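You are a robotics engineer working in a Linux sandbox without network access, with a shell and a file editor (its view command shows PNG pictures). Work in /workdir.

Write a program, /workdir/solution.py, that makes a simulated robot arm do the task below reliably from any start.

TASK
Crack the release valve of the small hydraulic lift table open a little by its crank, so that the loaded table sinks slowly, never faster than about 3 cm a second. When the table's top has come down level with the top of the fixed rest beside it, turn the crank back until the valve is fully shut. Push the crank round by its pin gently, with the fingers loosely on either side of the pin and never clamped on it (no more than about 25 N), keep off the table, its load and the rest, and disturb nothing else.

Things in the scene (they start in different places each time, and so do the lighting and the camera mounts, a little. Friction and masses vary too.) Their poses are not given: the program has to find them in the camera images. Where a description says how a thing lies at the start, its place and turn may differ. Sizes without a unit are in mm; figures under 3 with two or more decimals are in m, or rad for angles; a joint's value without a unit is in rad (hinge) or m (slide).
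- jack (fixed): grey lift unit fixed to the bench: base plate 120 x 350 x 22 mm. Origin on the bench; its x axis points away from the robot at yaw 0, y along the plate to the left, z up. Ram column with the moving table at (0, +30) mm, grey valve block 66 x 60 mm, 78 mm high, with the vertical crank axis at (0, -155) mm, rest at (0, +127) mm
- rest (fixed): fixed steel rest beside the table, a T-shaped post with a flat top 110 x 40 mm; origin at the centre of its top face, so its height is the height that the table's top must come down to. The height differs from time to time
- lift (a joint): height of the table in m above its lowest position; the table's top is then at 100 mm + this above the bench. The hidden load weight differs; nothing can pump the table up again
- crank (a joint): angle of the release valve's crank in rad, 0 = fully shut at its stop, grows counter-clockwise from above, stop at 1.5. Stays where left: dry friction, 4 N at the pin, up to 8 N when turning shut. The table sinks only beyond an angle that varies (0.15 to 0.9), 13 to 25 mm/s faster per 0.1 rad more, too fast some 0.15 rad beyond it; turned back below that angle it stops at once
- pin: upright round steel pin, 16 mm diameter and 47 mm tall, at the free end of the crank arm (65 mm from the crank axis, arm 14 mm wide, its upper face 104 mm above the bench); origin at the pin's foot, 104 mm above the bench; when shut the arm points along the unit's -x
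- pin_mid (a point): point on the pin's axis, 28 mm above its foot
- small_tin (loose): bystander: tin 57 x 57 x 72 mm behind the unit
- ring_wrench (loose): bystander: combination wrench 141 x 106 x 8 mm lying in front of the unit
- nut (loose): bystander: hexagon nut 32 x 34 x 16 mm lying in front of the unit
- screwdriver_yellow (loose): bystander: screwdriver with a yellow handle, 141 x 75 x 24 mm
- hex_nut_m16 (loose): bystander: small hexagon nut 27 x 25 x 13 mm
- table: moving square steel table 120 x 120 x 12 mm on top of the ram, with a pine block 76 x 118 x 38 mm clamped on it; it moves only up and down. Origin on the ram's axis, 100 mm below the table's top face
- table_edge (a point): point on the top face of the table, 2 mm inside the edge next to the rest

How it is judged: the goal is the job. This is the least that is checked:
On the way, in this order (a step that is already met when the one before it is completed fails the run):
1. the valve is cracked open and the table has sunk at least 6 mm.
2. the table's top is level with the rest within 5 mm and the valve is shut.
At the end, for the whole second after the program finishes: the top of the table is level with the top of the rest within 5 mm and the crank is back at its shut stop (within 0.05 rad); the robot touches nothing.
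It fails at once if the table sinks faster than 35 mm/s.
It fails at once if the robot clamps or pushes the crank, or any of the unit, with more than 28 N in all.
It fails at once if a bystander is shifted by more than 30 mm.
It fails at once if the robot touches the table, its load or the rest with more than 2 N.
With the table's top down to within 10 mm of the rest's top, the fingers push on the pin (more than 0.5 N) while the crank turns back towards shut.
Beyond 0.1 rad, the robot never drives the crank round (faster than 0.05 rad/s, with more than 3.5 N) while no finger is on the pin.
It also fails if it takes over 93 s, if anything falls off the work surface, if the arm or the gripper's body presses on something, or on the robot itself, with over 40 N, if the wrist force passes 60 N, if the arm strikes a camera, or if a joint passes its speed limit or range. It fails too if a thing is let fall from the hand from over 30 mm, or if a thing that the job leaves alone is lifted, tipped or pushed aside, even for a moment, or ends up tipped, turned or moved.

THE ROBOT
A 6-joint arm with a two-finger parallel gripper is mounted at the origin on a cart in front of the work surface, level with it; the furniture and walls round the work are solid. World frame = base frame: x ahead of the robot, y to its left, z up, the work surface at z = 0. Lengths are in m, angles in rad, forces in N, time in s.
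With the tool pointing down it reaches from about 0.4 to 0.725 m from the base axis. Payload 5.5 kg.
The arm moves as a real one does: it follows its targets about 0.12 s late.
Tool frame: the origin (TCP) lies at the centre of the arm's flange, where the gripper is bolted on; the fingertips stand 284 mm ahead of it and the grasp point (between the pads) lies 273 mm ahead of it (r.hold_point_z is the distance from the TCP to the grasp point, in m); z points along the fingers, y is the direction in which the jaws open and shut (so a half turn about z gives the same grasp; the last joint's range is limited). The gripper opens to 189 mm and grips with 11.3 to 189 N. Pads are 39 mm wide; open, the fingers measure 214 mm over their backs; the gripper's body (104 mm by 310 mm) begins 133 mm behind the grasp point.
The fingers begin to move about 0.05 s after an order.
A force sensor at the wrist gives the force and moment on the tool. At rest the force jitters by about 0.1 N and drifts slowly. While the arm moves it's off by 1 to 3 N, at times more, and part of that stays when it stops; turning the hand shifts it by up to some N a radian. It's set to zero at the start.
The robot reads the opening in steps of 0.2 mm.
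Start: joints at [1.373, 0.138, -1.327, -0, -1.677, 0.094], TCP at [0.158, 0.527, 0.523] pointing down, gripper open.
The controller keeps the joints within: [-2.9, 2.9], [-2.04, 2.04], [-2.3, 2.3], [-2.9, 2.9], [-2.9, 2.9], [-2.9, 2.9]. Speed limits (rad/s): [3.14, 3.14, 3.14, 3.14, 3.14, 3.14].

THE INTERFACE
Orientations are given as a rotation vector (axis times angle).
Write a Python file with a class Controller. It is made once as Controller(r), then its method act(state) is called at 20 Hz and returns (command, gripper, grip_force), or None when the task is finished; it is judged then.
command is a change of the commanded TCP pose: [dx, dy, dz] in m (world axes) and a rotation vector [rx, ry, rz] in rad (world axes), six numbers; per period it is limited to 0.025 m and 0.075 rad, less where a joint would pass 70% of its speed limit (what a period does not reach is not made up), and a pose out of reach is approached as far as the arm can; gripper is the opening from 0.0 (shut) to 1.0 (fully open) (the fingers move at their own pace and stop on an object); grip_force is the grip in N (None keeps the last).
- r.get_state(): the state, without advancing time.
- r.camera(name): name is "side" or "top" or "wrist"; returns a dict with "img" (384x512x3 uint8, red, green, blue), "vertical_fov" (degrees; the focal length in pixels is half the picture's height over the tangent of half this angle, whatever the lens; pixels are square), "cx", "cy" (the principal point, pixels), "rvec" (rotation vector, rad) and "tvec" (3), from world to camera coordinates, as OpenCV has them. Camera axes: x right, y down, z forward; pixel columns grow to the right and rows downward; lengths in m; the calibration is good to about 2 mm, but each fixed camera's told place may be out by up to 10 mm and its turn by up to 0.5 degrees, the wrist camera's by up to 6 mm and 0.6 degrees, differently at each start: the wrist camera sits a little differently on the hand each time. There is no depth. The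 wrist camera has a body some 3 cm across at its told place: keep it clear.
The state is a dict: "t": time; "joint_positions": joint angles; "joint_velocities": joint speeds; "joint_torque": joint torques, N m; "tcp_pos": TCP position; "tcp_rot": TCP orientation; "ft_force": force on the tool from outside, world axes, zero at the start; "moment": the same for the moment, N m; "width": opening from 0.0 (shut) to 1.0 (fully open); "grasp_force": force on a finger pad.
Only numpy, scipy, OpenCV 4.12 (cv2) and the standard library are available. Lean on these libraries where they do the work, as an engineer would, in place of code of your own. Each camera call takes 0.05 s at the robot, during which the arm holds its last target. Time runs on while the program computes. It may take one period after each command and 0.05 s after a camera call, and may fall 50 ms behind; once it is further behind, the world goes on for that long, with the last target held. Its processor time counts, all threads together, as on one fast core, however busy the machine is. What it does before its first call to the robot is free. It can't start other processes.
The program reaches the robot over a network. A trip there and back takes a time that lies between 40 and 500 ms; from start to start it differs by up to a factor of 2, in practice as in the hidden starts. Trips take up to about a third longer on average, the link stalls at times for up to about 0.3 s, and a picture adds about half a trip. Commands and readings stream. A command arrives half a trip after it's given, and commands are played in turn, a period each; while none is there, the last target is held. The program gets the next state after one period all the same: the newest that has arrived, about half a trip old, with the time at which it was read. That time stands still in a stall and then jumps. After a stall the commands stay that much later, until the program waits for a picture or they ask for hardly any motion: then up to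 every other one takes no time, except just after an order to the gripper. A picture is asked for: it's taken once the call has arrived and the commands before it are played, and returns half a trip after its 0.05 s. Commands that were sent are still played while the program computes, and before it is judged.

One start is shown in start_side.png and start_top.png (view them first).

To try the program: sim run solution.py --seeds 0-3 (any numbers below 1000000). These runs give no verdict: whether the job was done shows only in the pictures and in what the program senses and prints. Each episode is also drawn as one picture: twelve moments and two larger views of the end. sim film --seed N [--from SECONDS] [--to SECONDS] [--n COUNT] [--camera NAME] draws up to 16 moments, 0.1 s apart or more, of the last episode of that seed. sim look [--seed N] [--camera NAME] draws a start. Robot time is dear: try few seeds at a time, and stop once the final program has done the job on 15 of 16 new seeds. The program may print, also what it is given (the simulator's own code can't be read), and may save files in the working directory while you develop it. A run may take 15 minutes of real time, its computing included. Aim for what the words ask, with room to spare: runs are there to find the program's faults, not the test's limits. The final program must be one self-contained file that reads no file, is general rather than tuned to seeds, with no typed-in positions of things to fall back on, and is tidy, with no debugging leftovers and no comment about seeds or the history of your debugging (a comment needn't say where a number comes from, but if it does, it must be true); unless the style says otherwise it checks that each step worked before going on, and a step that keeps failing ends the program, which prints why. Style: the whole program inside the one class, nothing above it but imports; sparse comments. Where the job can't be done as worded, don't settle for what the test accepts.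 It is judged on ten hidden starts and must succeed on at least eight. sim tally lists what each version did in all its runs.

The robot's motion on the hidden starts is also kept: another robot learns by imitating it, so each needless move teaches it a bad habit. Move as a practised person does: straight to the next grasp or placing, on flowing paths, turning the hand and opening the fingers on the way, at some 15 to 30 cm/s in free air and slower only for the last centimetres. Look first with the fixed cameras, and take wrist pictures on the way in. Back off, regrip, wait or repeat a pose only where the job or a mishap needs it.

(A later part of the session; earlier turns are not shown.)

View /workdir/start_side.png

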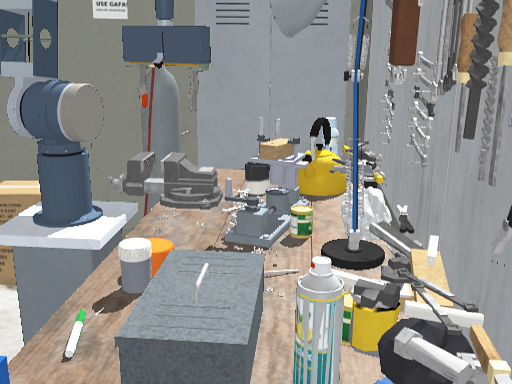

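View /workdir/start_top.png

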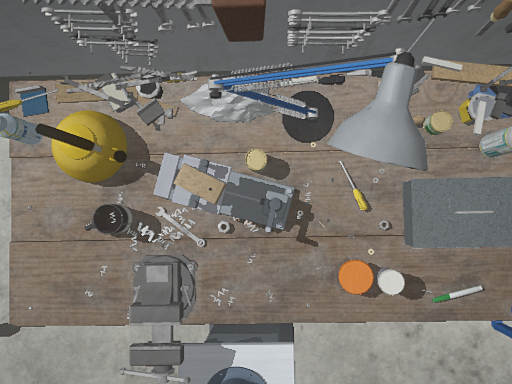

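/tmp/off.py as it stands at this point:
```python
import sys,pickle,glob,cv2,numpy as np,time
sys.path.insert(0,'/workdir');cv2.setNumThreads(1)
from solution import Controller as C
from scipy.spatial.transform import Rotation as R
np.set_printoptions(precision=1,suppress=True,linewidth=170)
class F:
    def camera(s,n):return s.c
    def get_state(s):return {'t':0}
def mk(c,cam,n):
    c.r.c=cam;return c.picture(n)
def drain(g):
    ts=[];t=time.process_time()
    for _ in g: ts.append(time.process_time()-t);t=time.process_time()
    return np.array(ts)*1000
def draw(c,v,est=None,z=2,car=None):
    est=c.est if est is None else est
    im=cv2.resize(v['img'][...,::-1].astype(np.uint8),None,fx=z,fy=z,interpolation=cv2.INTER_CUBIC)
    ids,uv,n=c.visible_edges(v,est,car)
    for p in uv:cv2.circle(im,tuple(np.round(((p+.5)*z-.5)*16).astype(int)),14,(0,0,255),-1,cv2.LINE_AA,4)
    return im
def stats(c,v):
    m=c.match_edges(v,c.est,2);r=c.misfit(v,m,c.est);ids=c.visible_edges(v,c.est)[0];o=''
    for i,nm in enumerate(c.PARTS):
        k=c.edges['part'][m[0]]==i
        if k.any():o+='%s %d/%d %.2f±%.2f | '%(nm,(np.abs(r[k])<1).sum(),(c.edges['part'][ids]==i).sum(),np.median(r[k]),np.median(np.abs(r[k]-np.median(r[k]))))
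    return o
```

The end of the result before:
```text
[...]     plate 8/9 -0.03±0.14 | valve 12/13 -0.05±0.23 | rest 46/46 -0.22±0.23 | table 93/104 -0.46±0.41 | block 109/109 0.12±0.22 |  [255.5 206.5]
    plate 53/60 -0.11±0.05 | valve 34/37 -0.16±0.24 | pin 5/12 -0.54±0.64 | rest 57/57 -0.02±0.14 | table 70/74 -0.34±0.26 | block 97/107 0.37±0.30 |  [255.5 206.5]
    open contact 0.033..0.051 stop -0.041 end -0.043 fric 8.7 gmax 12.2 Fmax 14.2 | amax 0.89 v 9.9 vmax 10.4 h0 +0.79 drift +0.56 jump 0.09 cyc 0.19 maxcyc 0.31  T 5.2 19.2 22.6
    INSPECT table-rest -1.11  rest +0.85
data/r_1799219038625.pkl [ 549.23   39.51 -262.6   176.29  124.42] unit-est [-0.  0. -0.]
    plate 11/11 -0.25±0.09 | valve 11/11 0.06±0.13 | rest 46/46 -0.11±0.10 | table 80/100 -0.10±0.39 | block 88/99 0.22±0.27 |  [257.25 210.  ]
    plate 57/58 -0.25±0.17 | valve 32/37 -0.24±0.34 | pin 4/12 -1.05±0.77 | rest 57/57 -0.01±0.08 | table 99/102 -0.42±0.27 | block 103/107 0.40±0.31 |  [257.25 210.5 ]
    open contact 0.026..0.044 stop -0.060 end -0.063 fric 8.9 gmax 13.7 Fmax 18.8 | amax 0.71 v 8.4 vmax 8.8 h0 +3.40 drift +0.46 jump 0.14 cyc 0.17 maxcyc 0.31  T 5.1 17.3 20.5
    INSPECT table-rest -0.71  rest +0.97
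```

```bash
cd /workdir; cat > /tmp/tr.py <<'E'
from off import *
np.set_printoptions(precision=1,suppress=True,linewidth=170)
for f in sys.argv[1:]:
    d=pickle.load(open(glob.glob('data/r_*%s*'%f)[0],'rb'));L=d['L'];N=d['N'];print(f)
    f0=[l[0]['ft_force'] for l in L if l[1]>0][3]
    for i,(st,a,pos,ha) in enumerate(L):
        if st['t']>N[-1][0] or (a>0 and i%14==0):
            g=st['tcp_pos']+R.from_rotvec(st['tcp_rot']).apply([0,0,.2729]);hub=C.turn(d['unit'][2])@[0,-.155,0]+np.r_[d['unit'][:2],0]
            print('%.2f a=%.3f ha=%.3f r=%.2f z=%.2f'%(st['t'],a,ha,np.linalg.norm((g-hub)[:2])*1000,g[2]*1000),(st['ft_force']-f0)@C.turn(d['unit'][2]+ha),'w=%.1f g=%.1f'%(st['width']*189,2*st['grasp_force']))
E
python3 /tmp/tr.py 016694 038625 018434
```

```text
016694
4.97 a=0.074 ha=0.009 r=64.79 z=135.63 [0.2 0.7 0.8] w=21.9 g=0.0
6.14 a=0.229 ha=0.215 r=65.26 z=135.55 [-0.7  2.4 -0.5] w=21.9 g=1.2
7.66 a=0.355 ha=0.341 r=65.68 z=135.50 [1.5 3.1 1.1] w=21.9 g=1.4
9.36 a=0.481 ha=0.464 r=66.10 z=135.45 [1.1 4.4 1.9] w=21.9 g=1.9
10.95 a=0.607 ha=0.592 r=66.47 z=135.44 [0.8 5.1 2.8] w=21.9 g=2.3
12.46 a=0.733 ha=0.718 r=66.80 z=135.45 [0.9 6.4 3.1] w=21.9 g=2.7
14.57 a=0.760 ha=0.762 r=66.93 z=135.46 [1.4 6.  3.3] w=21.9 g=2.7
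17.01 a=0.760 ha=0.762 r=66.94 z=135.45 [1.4 6.1 3.2] w=21.9 g=2.7
17.68 a=0.760 ha=0.762 r=66.96 z=135.44 [1.3 6.  3.1] w=21.9 g=2.7
17.72 a=0.760 ha=0.762 r=66.93 z=135.47 [1.3 6.4 3.1] w=21.9 g=2.7
17.77 a=0.748 ha=0.762 r=66.93 z=135.47 [1.2 6.1 3.1] w=21.9 g=2.7
17.82 a=0.723 ha=0.762 r=66.93 z=135.46 [1.2 6.1 3.2] w=21.9 g=2.7
17.88 a=0.690 ha=0.762 r=66.93 z=135.48 [1.3 6.1 3.1] w=21.9 g=2.7
17.93 a=0.658 ha=0.761 r=66.88 z=135.46 [-1.   2.7 -1.4] w=21.9 g=0.6
17.98 a=0.625 ha=0.748 r=65.46 z=137.01 [3.7 1.2 2.5] w=21.9 g=0.0
18.02 a=0.593 ha=0.726 r=64.78 z=138.25 [0.9 2.6 1.3] w=21.9 g=0.0
18.07 a=0.560 ha=0.707 r=64.71 z=138.68 [1.  3.  1.2] w=21.9 g=0.0
18.12 a=0.528 ha=0.672 r=64.72 z=138.89 [ 2.4 -0.3 -2.2] w=21.9 g=5.1
18.18 a=0.495 ha=0.648 r=64.74 z=139.01 [ 1.7 -3.9 -4.2] w=22.1 g=5.3
18.23 a=0.463 ha=0.617 r=64.84 z=139.02 [ 1.1 -4.1 -3.6] w=22.1 g=5.4
18.27 a=0.430 ha=0.588 r=64.93 z=139.00 [ 1.5 -3.7 -3.6] w=22.1 g=5.6
18.32 a=0.398 ha=0.549 r=65.06 z=138.99 [ 2.  -3.8 -2.3] w=22.1 g=5.8
18.38 a=0.365 ha=0.515 r=65.17 z=138.99 [ 2.  -3.9 -1.9] w=22.1 g=5.9
18.43 a=0.333 ha=0.481 r=65.26 z=139.01 [ 1.  -3.9 -2. ] w=22.1 g=6.0
18.48 a=0.300 ha=0.447 r=65.39 z=138.98 [ 1.6 -4.7 -2.7] w=22.1 g=6.1
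18.52 a=0.268 ha=0.413 r=65.52 z=138.97 [ 1.2 -5.1 -1.9] w=22.1 g=6.3
18.57 a=0.235 ha=0.379 r=65.61 z=138.98 [ 1.1 -4.8 -1.3] w=22.1 g=6.4
18.62 a=0.203 ha=0.351 r=65.70 z=138.97 [ 1.5 -4.6 -1.3] w=22.1 g=6.4
18.68 a=0.170 ha=0.312 r=65.83 z=138.95 [ 2.2 -5.6 -1.3] w=22.1 g=6.5
18.73 a=0.138 ha=0.278 r=65.94 z=138.93 [ 2.  -5.6 -0.8] w=22.1 g=6.6
18.77 a=0.105 ha=0.244 r=66.05 z=138.94 [ 2.5 -6.2  0.1] w=22.1 g=6.7
18.82 a=0.073 ha=0.216 r=66.14 z=138.93 [ 2.3 -4.9 -0.4] w=22.1 g=6.7
18.88 a=0.041 ha=0.177 r=66.24 z=138.93 [ 2.8 -5.7 -0.5] w=22.1 g=6.8
18.93 a=0.014 ha=0.143 r=66.30 z=138.94 [ 2.6 -6.9  0.1] w=22.1 g=7.1
18.98 a=-0.010 ha=0.110 r=66.31 z=138.91 [-1.5 -7.8  1.2] w=22.1 g=7.9
19.02 a=-0.029 ha=0.078 r=66.25 z=138.92 [-7.1 -9.2  3.4] w=22.1 g=9.1
19.07 a=-0.041 ha=0.051 r=66.28 z=138.94 [-9.2 -9.5  1. ] w=22.1 g=9.4
19.12 a=-0.044 ha=0.019 r=66.44 z=139.09 [-4.9 -8.9 -6. ] w=22.1 g=8.7
19.18 a=-0.046 ha=-0.014 r=66.40 z=139.52 [-3.5 -8.  -6.1] w=22.1 g=8.5
19.22 a=-0.047 ha=-0.031 r=66.36 z=139.75 [-3.  -7.9 -6.1] w=22.1 g=8.4
19.27 a=-0.047 ha=-0.039 r=66.37 z=139.83 [  1.5 -15.3 -14.3] w=22.1 g=14.8
19.44 a=-0.047 ha=-0.038 r=66.29 z=139.80 [  3.1 -17.7 -15.2] w=22.1 g=17.2
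19.49 a=-0.047 ha=-0.039 r=66.27 z=139.81 [  0.8 -14.4 -10.5] w=22.7 g=10.0
19.54 a=-0.047 ha=-0.047 r=66.27 z=139.87 [-1.2 -0.6 -1.9] w=30.5 g=0.0
19.59 a=-0.047 ha=-0.052 r=66.28 z=139.92 [ 0.4 -0.5  0.9] w=36.8 g=0.0
19.64 a=-0.047 ha=-0.058 r=66.34 z=139.93 [ 0.8 -0.1  2.1] w=38.9 g=0.0
19.69 a=-0.047 ha=-0.059 r=67.12 z=139.69 [2.2 0.3 1. ] w=39.6 g=0.0
19.74 a=-0.047 ha=-0.046 r=69.92 z=139.24 [-1.4 -1.1 -4. ] w=39.8 g=0.0
19.79 a=-0.047 ha=-0.037 r=71.79 z=142.08 [-1.9 -1.  -4.2] w=40.0 g=0.0
19.84 a=-0.047 ha=-0.036 r=71.96 z=148.51 [-0.9 -1.6 -2.8] w=40.0 g=0.0
19.89 a=-0.047 ha=-0.038 r=71.37 z=156.87 [-0.6 -1.3  0.1] w=40.0 g=0.0
19.94 a=-0.047 ha=-0.038 r=70.94 z=165.38 [-0.  -1.1  0.7] w=40.0 g=0.0
19.99 a=-0.047 ha=-0.037 r=70.65 z=173.46 [ 0.6 -0.6  1.7] w=40.0 g=0.0
20.04 a=-0.047 ha=-0.036 r=70.39 z=180.71 [-0.4 -1.2  1.9] w=40.0 g=0.0
20.09 a=-0.047 ha=-0.036 r=70.01 z=186.76 [ 0.7 -0.9  2.5] w=40.0 g=0.0
038625
4.76 a=0.117 ha=0.026 r=65.17 z=134.83 [0.2 2.3 0.3] w=21.9 g=0.0
6.05 a=0.247 ha=0.234 r=64.68 z=135.67 [-1.1  3.3 -0.6] w=21.9 g=1.4
7.57 a=0.373 ha=0.357 r=65.71 z=135.50 [2.4 3.1 0.7] w=21.9 g=1.6
9.07 a=0.499 ha=0.485 r=66.11 z=135.47 [3.  3.1 0.3] w=21.9 g=2.0
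10.78 a=0.625 ha=0.611 r=66.44 z=135.48 [4.4 3.4 0. ] w=21.9 g=2.5
12.52 a=0.706 ha=0.708 r=66.79 z=135.48 [4.2 2.7 0.4] w=21.9 g=2.4
14.85 a=0.706 ha=0.707 r=66.80 z=135.45 [4.1 2.7 0.5] w=21.9 g=2.4
17.30 a=0.706 ha=0.708 r=66.79 z=135.47 [4.1 2.8 0.4] w=21.9 g=2.4
17.36 a=0.706 ha=0.708 r=66.78 z=135.49 [4.1 2.8 0.6] w=21.9 g=2.4
17.41 a=0.694 ha=0.708 r=66.78 z=135.49 [4.2 2.9 0.4] w=21.9 g=2.4
17.46 a=0.669 ha=0.708 r=66.77 z=135.48 [4.2 2.7 0.4] w=21.9 g=2.4
17.51 a=0.636 ha=0.708 r=66.80 z=135.47 [4.2 2.7 0.4] w=21.9 g=2.4
17.55 a=0.604 ha=0.707 r=66.76 z=135.48 [ 2.   0.4 -0.1] w=21.9 g=1.6
17.61 a=0.571 ha=0.694 r=65.32 z=137.10 [ 4.5 -2.3  1.9] w=21.9 g=0.0
17.66 a=0.539 ha=0.674 r=64.76 z=138.42 [ 0.9 -0.1  0.9] w=21.9 g=0.0
17.71 a=0.506 ha=0.649 r=64.73 z=138.91 [ 1.  -0.6 -0.3] w=21.9 g=0.0
17.76 a=0.474 ha=0.618 r=64.75 z=139.08 [ 0.4  0.6 -1.3] w=21.9 g=1.2
17.81 a=0.441 ha=0.594 r=64.77 z=139.18 [ 2.7 -5.3 -4.7] w=22.1 g=5.4
17.86 a=0.409 ha=0.563 r=64.88 z=139.18 [ 1.8 -4.5 -3.8] w=22.1 g=5.6
17.90 a=0.376 ha=0.535 r=64.99 z=139.17 [ 1.1 -5.5 -3.8] w=22.1 g=5.8
17.96 a=0.344 ha=0.496 r=65.19 z=139.15 [ 0.9 -5.3 -3.7] w=22.1 g=6.1
18.00 a=0.311 ha=0.468 r=65.30 z=139.15 [ 0.7 -5.5 -2.9] w=22.1 g=6.3
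18.06 a=0.279 ha=0.429 r=65.46 z=139.15 [ 0.7 -5.8 -2.3] w=22.1 g=6.5
18.11 a=0.246 ha=0.395 r=65.61 z=139.12 [ 0.5 -5.1 -2.1] w=22.1 g=6.7
18.16 a=0.214 ha=0.361 r=65.76 z=139.11 [ 0.5 -6.1 -1.5] w=22.1 g=6.9
18.21 a=0.181 ha=0.328 r=65.90 z=139.11 [ 0.2 -6.3 -1.1] w=22.1 g=7.1
18.26 a=0.149 ha=0.295 r=66.04 z=139.09 [-0.  -5.8  0.3] w=22.1 g=7.3
18.31 a=0.116 ha=0.261 r=66.18 z=139.10 [-0.2 -5.7  0.6] w=22.1 g=7.4
18.36 a=0.084 ha=0.228 r=66.30 z=139.10 [-0.8 -6.5  1.1] w=22.1 g=7.6
18.41 a=0.051 ha=0.195 r=66.48 z=139.06 [-1.2 -6.2  1.3] w=22.1 g=7.7
18.46 a=0.022 ha=0.161 r=66.60 z=139.07 [-1.3 -5.9  2.2] w=22.1 g=7.8
18.51 a=-0.003 ha=0.129 r=66.69 z=139.05 [-3.1 -5.9  2.1] w=22.1 g=8.4
18.56 a=-0.024 ha=0.096 r=66.73 z=139.03 [-7.9 -7.   4.8] w=22.1 g=9.4
18.61 a=-0.038 ha=0.065 r=66.70 z=138.95 [-9.2 -8.1  4.3] w=22.1 g=9.7
18.65 a=-0.044 ha=0.039 r=66.61 z=138.90 [-9.6 -7.6  3.5] w=22.1 g=9.8
18.70 a=-0.045 ha=0.010 r=66.54 z=138.91 [-9.4 -8.1  0.4] w=22.1 g=9.9
18.76 a=-0.047 ha=-0.018 r=66.70 z=139.00 [-8.1 -6.7 -3.9] w=22.1 g=9.4
18.81 a=-0.048 ha=-0.034 r=66.82 z=139.02 [-6.4 -6.7 -6.9] w=22.1 g=9.1
18.86 a=-0.050 ha=-0.044 r=66.87 z=139.07 [-5.7 -6.7 -8.6] w=22.1 g=8.9
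18.91 a=-0.051 ha=-0.049 r=66.80 z=139.18 [-5.5 -7.3 -7.3] w=22.1 g=8.9
18.96 a=-0.053 ha=-0.052 r=66.72 z=139.30 [-5.7 -7.1 -7.1] w=22.1 g=8.9
18.97 a=-0.054 ha=-0.052 r=66.71 z=139.31 [-5.8 -7.1 -7.1] w=22.1 g=8.9
18.97 a=-0.056 ha=-0.052 r=66.71 z=139.31 [-5.8 -7.1 -7.1] w=22.1 g=8.9
18.97 a=-0.057 ha=-0.052 r=66.71 z=139.31 [-5.8 -7.1 -7.1] w=22.1 g=8.9
19.15 a=-0.059 ha=-0.057 r=66.58 z=139.50 [-5.8 -7.5 -7. ] w=22.1 g=8.9
19.21 a=-0.060 ha=-0.057 r=66.59 z=139.49 [-6.  -7.4 -7.3] w=22.1 g=8.9
19.26 a=-0.062 ha=-0.057 r=66.57 z=139.53 [-6.1 -7.8 -7.8] w=22.1 g=8.9
19.30 a=-0.063 ha=-0.058 r=66.62 z=139.51 [-4.4 -7.3 -8.6] w=22.1 g=8.6
19.36 a=-0.065 ha=-0.059 r=66.59 z=139.57 [-4.8 -7.4 -8.2] w=22.1 g=8.7
19.41 a=-0.066 ha=-0.060 r=66.56 z=139.63 [ -4.6  -8.5 -10.5] w=22.1 g=10.1
19.46 a=-0.068 ha=-0.060 r=66.55 z=139.70 [-3.8 -8.5 -9.7] w=22.1 g=9.9
19.51 a=-0.068 ha=-0.062 r=66.51 z=139.75 [ -4.4  -9.6 -10.5] w=22.1 g=11.1
19.83 a=-0.068 ha=-0.062 r=66.41 z=139.90 [ -2.6 -12.3 -10.1] w=22.1 g=13.7
19.89 a=-0.068 ha=-0.063 r=66.42 z=139.90 [-3.7 -9.1 -8.5] w=22.7 g=7.1
19.94 a=-0.068 ha=-0.069 r=66.37 z=139.96 [-2.   1.5 -2.6] w=30.5 g=0.0
19.99 a=-0.068 ha=-0.073 r=66.37 z=139.99 [0.4 1.3 0.9] w=36.8 g=0.0
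20.04 a=-0.068 ha=-0.078 r=66.43 z=139.98 [0.5 1.6 1.6] w=38.9 g=0.0
20.09 a=-0.068 ha=-0.081 r=66.96 z=139.84 [1.6 2.6 0.7] w=39.6 g=0.0
20.14 a=-0.068 ha=-0.070 r=69.54 z=139.51 [-1.3  1.7 -4.6] w=39.8 g=0.0
20.19 a=-0.068 ha=-0.062 r=71.33 z=142.52 [-1.6  1.4 -3.7] w=40.0 g=0.0
20.24 a=-0.068 ha=-0.061 r=71.56 z=148.71 [-0.4  1.8 -2.9] w=40.0 g=0.0
20.29 a=-0.068 ha=-0.062 r=71.09 z=156.87 [-0.1  1.  -0.6] w=40.0 g=0.0
20.34 a=-0.068 ha=-0.063 r=70.68 z=165.34 [0.5 0.9 0.3] w=40.0 g=0.0
20.39 a=-0.068 ha=-0.062 r=70.40 z=173.36 [-0.2  2.   0.4] w=40.0 g=0.0
20.43 a=-0.068 ha=-0.061 r=70.17 z=179.54 [-0.8  1.4  1.3] w=40.0 g=0.0
20.49 a=-0.068 ha=-0.062 r=69.76 z=186.73 [-0.9  2.1  2.4] w=40.0 g=0.0
018434
4.87 a=0.097 ha=0.009 r=65.18 z=134.98 [0.5 1.6 1.3] w=21.9 g=0.0
6.28 a=0.238 ha=0.219 r=65.42 z=135.45 [ 0.   1.5 -0.5] w=21.9 g=1.3
8.03 a=0.364 ha=0.345 r=65.77 z=135.48 [-0.7  2.1 -0. ] w=21.9 g=1.7
9.73 a=0.490 ha=0.472 r=66.14 z=135.48 [-1.3  2.3  0.2] w=21.9 g=2.1
11.50 a=0.616 ha=0.598 r=66.46 z=135.50 [-0.6  2.9  0.4] w=21.9 g=2.4
13.21 a=0.742 ha=0.725 r=66.82 z=135.49 [0.1 3.3 1.4] w=21.9 g=2.7
14.90 a=0.868 ha=0.850 r=67.18 z=135.51 [0.4 3.4 2.1] w=22.1 g=3.1
17.29 a=0.886 ha=0.888 r=67.28 z=135.48 [1.2 3.4 1.9] w=22.1 g=3.2
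19.25 a=0.886 ha=0.888 r=67.28 z=135.50 [1.3 3.4 2. ] w=22.1 g=3.2
19.30 a=0.886 ha=0.888 r=67.28 z=135.50 [1.3 3.5 2.1] w=22.1 g=3.2
19.35 a=0.886 ha=0.888 r=67.29 z=135.49 [1.2 3.5 2. ] w=22.1 g=3.2
19.40 a=0.886 ha=0.888 r=67.28 z=135.52 [1.2 3.4 2. ] w=22.1 g=3.2
19.45 a=0.886 ha=0.888 r=67.27 z=135.51 [1.2 3.4 2.1] w=22.1 g=3.2
19.50 a=0.874 ha=0.888 r=67.28 z=135.50 [1.1 3.4 2.1] w=22.1 g=3.2
19.55 a=0.849 ha=0.888 r=67.27 z=135.50 [1.3 3.4 2. ] w=22.1 g=3.2
19.59 a=0.816 ha=0.888 r=67.27 z=135.49 [1.3 3.4 2.1] w=22.1 g=3.2
19.65 a=0.784 ha=0.888 r=67.28 z=135.50 [1.4 3.3 2.1] w=22.1 g=3.2
19.69 a=0.751 ha=0.890 r=67.25 z=136.17 [ 2.3 -1.1 -2.3] w=22.1 g=3.2
19.75 a=0.719 ha=0.884 r=66.48 z=137.76 [ 0.4 -1.6  2. ] w=21.9 g=0.0
19.80 a=0.686 ha=0.863 r=65.47 z=138.51 [ 2.  -1.8  1.6] w=21.9 g=0.0
19.84 a=0.654 ha=0.840 r=65.39 z=138.77 [ 1.4 -1.   1.1] w=21.9 g=0.0
19.90 a=0.621 ha=0.803 r=65.51 z=138.88 [1.  0.3 1.1] w=21.9 g=0.0
19.95 a=0.589 ha=0.779 r=65.49 z=139.04 [ 1.  -5.1 -4. ] w=22.1 g=4.9
19.99 a=0.556 ha=0.754 r=65.53 z=139.03 [ 1.7 -5.3 -4.1] w=22.1 g=5.1
20.04 a=0.524 ha=0.720 r=65.63 z=139.01 [ 0.8 -5.2 -3.8] w=22.1 g=5.4
20.10 a=0.491 ha=0.681 r=65.74 z=139.02 [ 0.3 -6.1 -4.4] w=22.1 g=5.7
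20.15 a=0.459 ha=0.647 r=65.84 z=138.99 [-0.8 -5.9 -4.1] w=22.1 g=6.0
20.19 a=0.426 ha=0.619 r=65.93 z=139.00 [-0.5 -6.2 -4.1] w=22.1 g=6.3
20.24 a=0.394 ha=0.585 r=66.03 z=138.99 [-0.9 -6.2 -3.5] w=22.1 g=6.5
20.29 a=0.361 ha=0.552 r=66.12 z=138.99 [-1.4 -5.8 -3.8] w=22.1 g=6.8
20.35 a=0.329 ha=0.512 r=66.25 z=138.98 [-2.  -6.1 -3.2] w=22.1 g=7.1
20.40 a=0.296 ha=0.478 r=66.36 z=138.98 [-3.  -6.8 -2.8] w=22.1 g=7.3
20.45 a=0.264 ha=0.444 r=66.46 z=138.97 [-3.1 -7.3 -1.7] w=22.1 g=7.5
20.50 a=0.231 ha=0.410 r=66.56 z=138.97 [-3.5 -7.1 -0.7] w=22.1 g=7.7
20.55 a=0.199 ha=0.376 r=66.65 z=138.96 [-3.2 -7.8 -0.5] w=22.1 g=7.9
20.59 a=0.166 ha=0.348 r=66.76 z=138.94 [-3.4 -7.1 -0.6] w=22.1 g=8.1
20.64 a=0.134 ha=0.314 r=66.86 z=138.93 [-3.9 -7.6 -0.5] w=22.1 g=8.2
20.70 a=0.101 ha=0.274 r=66.96 z=138.96 [-5.3 -8.3  0.2] w=22.1 g=8.4
20.75 a=0.069 ha=0.240 r=67.06 z=138.94 [-4.9 -8.5  1.2] w=22.1 g=8.5
20.80 a=0.038 ha=0.206 r=67.16 z=138.95 [-4.3 -8.5  1.1] w=22.1 g=8.6
20.85 a=0.010 ha=0.172 r=67.30 z=138.90 [-4.4 -8.5  2.3] w=22.1 g=8.7
20.90 a=-0.013 ha=0.138 r=67.39 z=138.91 [-4.6 -8.1  3.2] w=22.1 g=8.7
20.95 a=-0.031 ha=0.104 r=67.49 z=138.88 [-3.9 -8.3  3.4] w=22.1 g=8.8
21.00 a=-0.042 ha=0.072 r=67.60 z=138.88 [-4.5 -7.6  3.4] w=22.1 g=8.8
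21.05 a=-0.045 ha=0.042 r=67.67 z=138.90 [-4.8 -7.8  3. ] w=22.1 g=8.8
21.09 a=-0.046 ha=0.020 r=67.74 z=138.89 [-4.5 -8.4  3.4] w=22.1 g=8.8
21.15 a=-0.048 ha=-0.005 r=67.83 z=138.87 [-4.1 -7.5  4. ] w=22.1 g=8.8
21.20 a=-0.049 ha=-0.019 r=67.86 z=138.89 [-3.5 -7.5  4. ] w=22.1 g=8.7
21.25 a=-0.051 ha=-0.027 r=67.92 z=138.85 [-4.  -8.   4.2] w=22.1 g=8.7
21.30 a=-0.052 ha=-0.031 r=67.91 z=138.87 [-3.9 -8.4  4.3] w=22.1 g=8.7
21.35 a=-0.054 ha=-0.033 r=67.92 z=138.85 [-4.  -8.3  4.3] w=22.1 g=8.7
21.40 a=-0.055 ha=-0.034 r=67.92 z=138.86 [-3.8 -8.6  4.7] w=22.1 g=8.7
21.45 a=-0.057 ha=-0.035 r=67.91 z=138.86 [-3.8 -8.4  4.6] w=22.1 g=8.7
21.49 a=-0.058 ha=-0.036 r=67.91 z=138.88 [-3.5 -8.4  4.5] w=22.1 g=8.7
21.54 a=-0.060 ha=-0.038 r=67.92 z=138.85 [-3.9 -8.5  4.4] w=22.1 g=8.7
21.60 a=-0.061 ha=-0.040 r=67.92 z=138.86 [-3.8 -8.4  4.6] w=22.1 g=8.7
21.64 a=-0.063 ha=-0.041 r=67.91 z=138.86 [-3.6 -8.5  4.4] w=22.1 g=8.7
21.70 a=-0.064 ha=-0.041 r=67.93 z=138.85 [-3.2 -9.3  4.2] w=22.1 g=9.5
21.74 a=-0.066 ha=-0.042 r=67.90 z=138.88 [ -3.  -10.    3.9] w=22.1 g=10.1
21.80 a=-0.066 ha=-0.043 r=67.90 z=138.87 [ -2.8 -10.7   3.5] w=22.1 g=10.7
21.99 a=-0.066 ha=-0.043 r=67.87 z=138.88 [ -2.3 -11.9   2.8] w=22.1 g=12.2
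22.04 a=-0.066 ha=-0.043 r=67.88 z=138.88 [ -2.1 -11.9   2.9] w=22.1 g=12.2
22.08 a=-0.066 ha=-0.047 r=67.79 z=138.87 [ 0.1 -0.1  0.2] w=25.5 g=0.0
22.14 a=-0.066 ha=-0.052 r=67.62 z=138.76 [ 0.9 -0.2  0.8] w=35.3 g=0.0
22.19 a=-0.066 ha=-0.058 r=67.87 z=138.45 [-0.1  0.2 -0.3] w=38.4 g=0.0
22.24 a=-0.066 ha=-0.064 r=67.69 z=138.89 [0.1 0.2 0.3] w=39.4 g=0.0
22.29 a=-0.066 ha=-0.070 r=68.72 z=139.26 [2.8 0.  0.9] w=39.8 g=0.0
22.34 a=-0.066 ha=-0.077 r=71.39 z=140.94 [-2.4  1.4 -3.4] w=40.0 g=0.0
22.39 a=-0.066 ha=-0.075 r=72.36 z=146.48 [-1.3  0.7 -2.7] w=40.0 g=0.0
22.44 a=-0.066 ha=-0.073 r=72.05 z=154.47 [ 0.5 -0.3  0.7] w=40.0 g=0.0
22.49 a=-0.066 ha=-0.073 r=71.55 z=163.05 [-0.1  0.7  2.1] w=40.0 g=0.0
22.53 a=-0.066 ha=-0.074 r=71.29 z=169.99 [ 1.4 -0.1  2.2] w=40.0 g=0.0
22.59 a=-0.066 ha=-0.074 r=71.09 z=178.81 [0.8 0.  2.7] w=40.0 g=0.0
22.64 a=-0.066 ha=-0.072 r=70.83 z=185.30 [0.7 0.5 3.5] w=40.0 g=0.0
```

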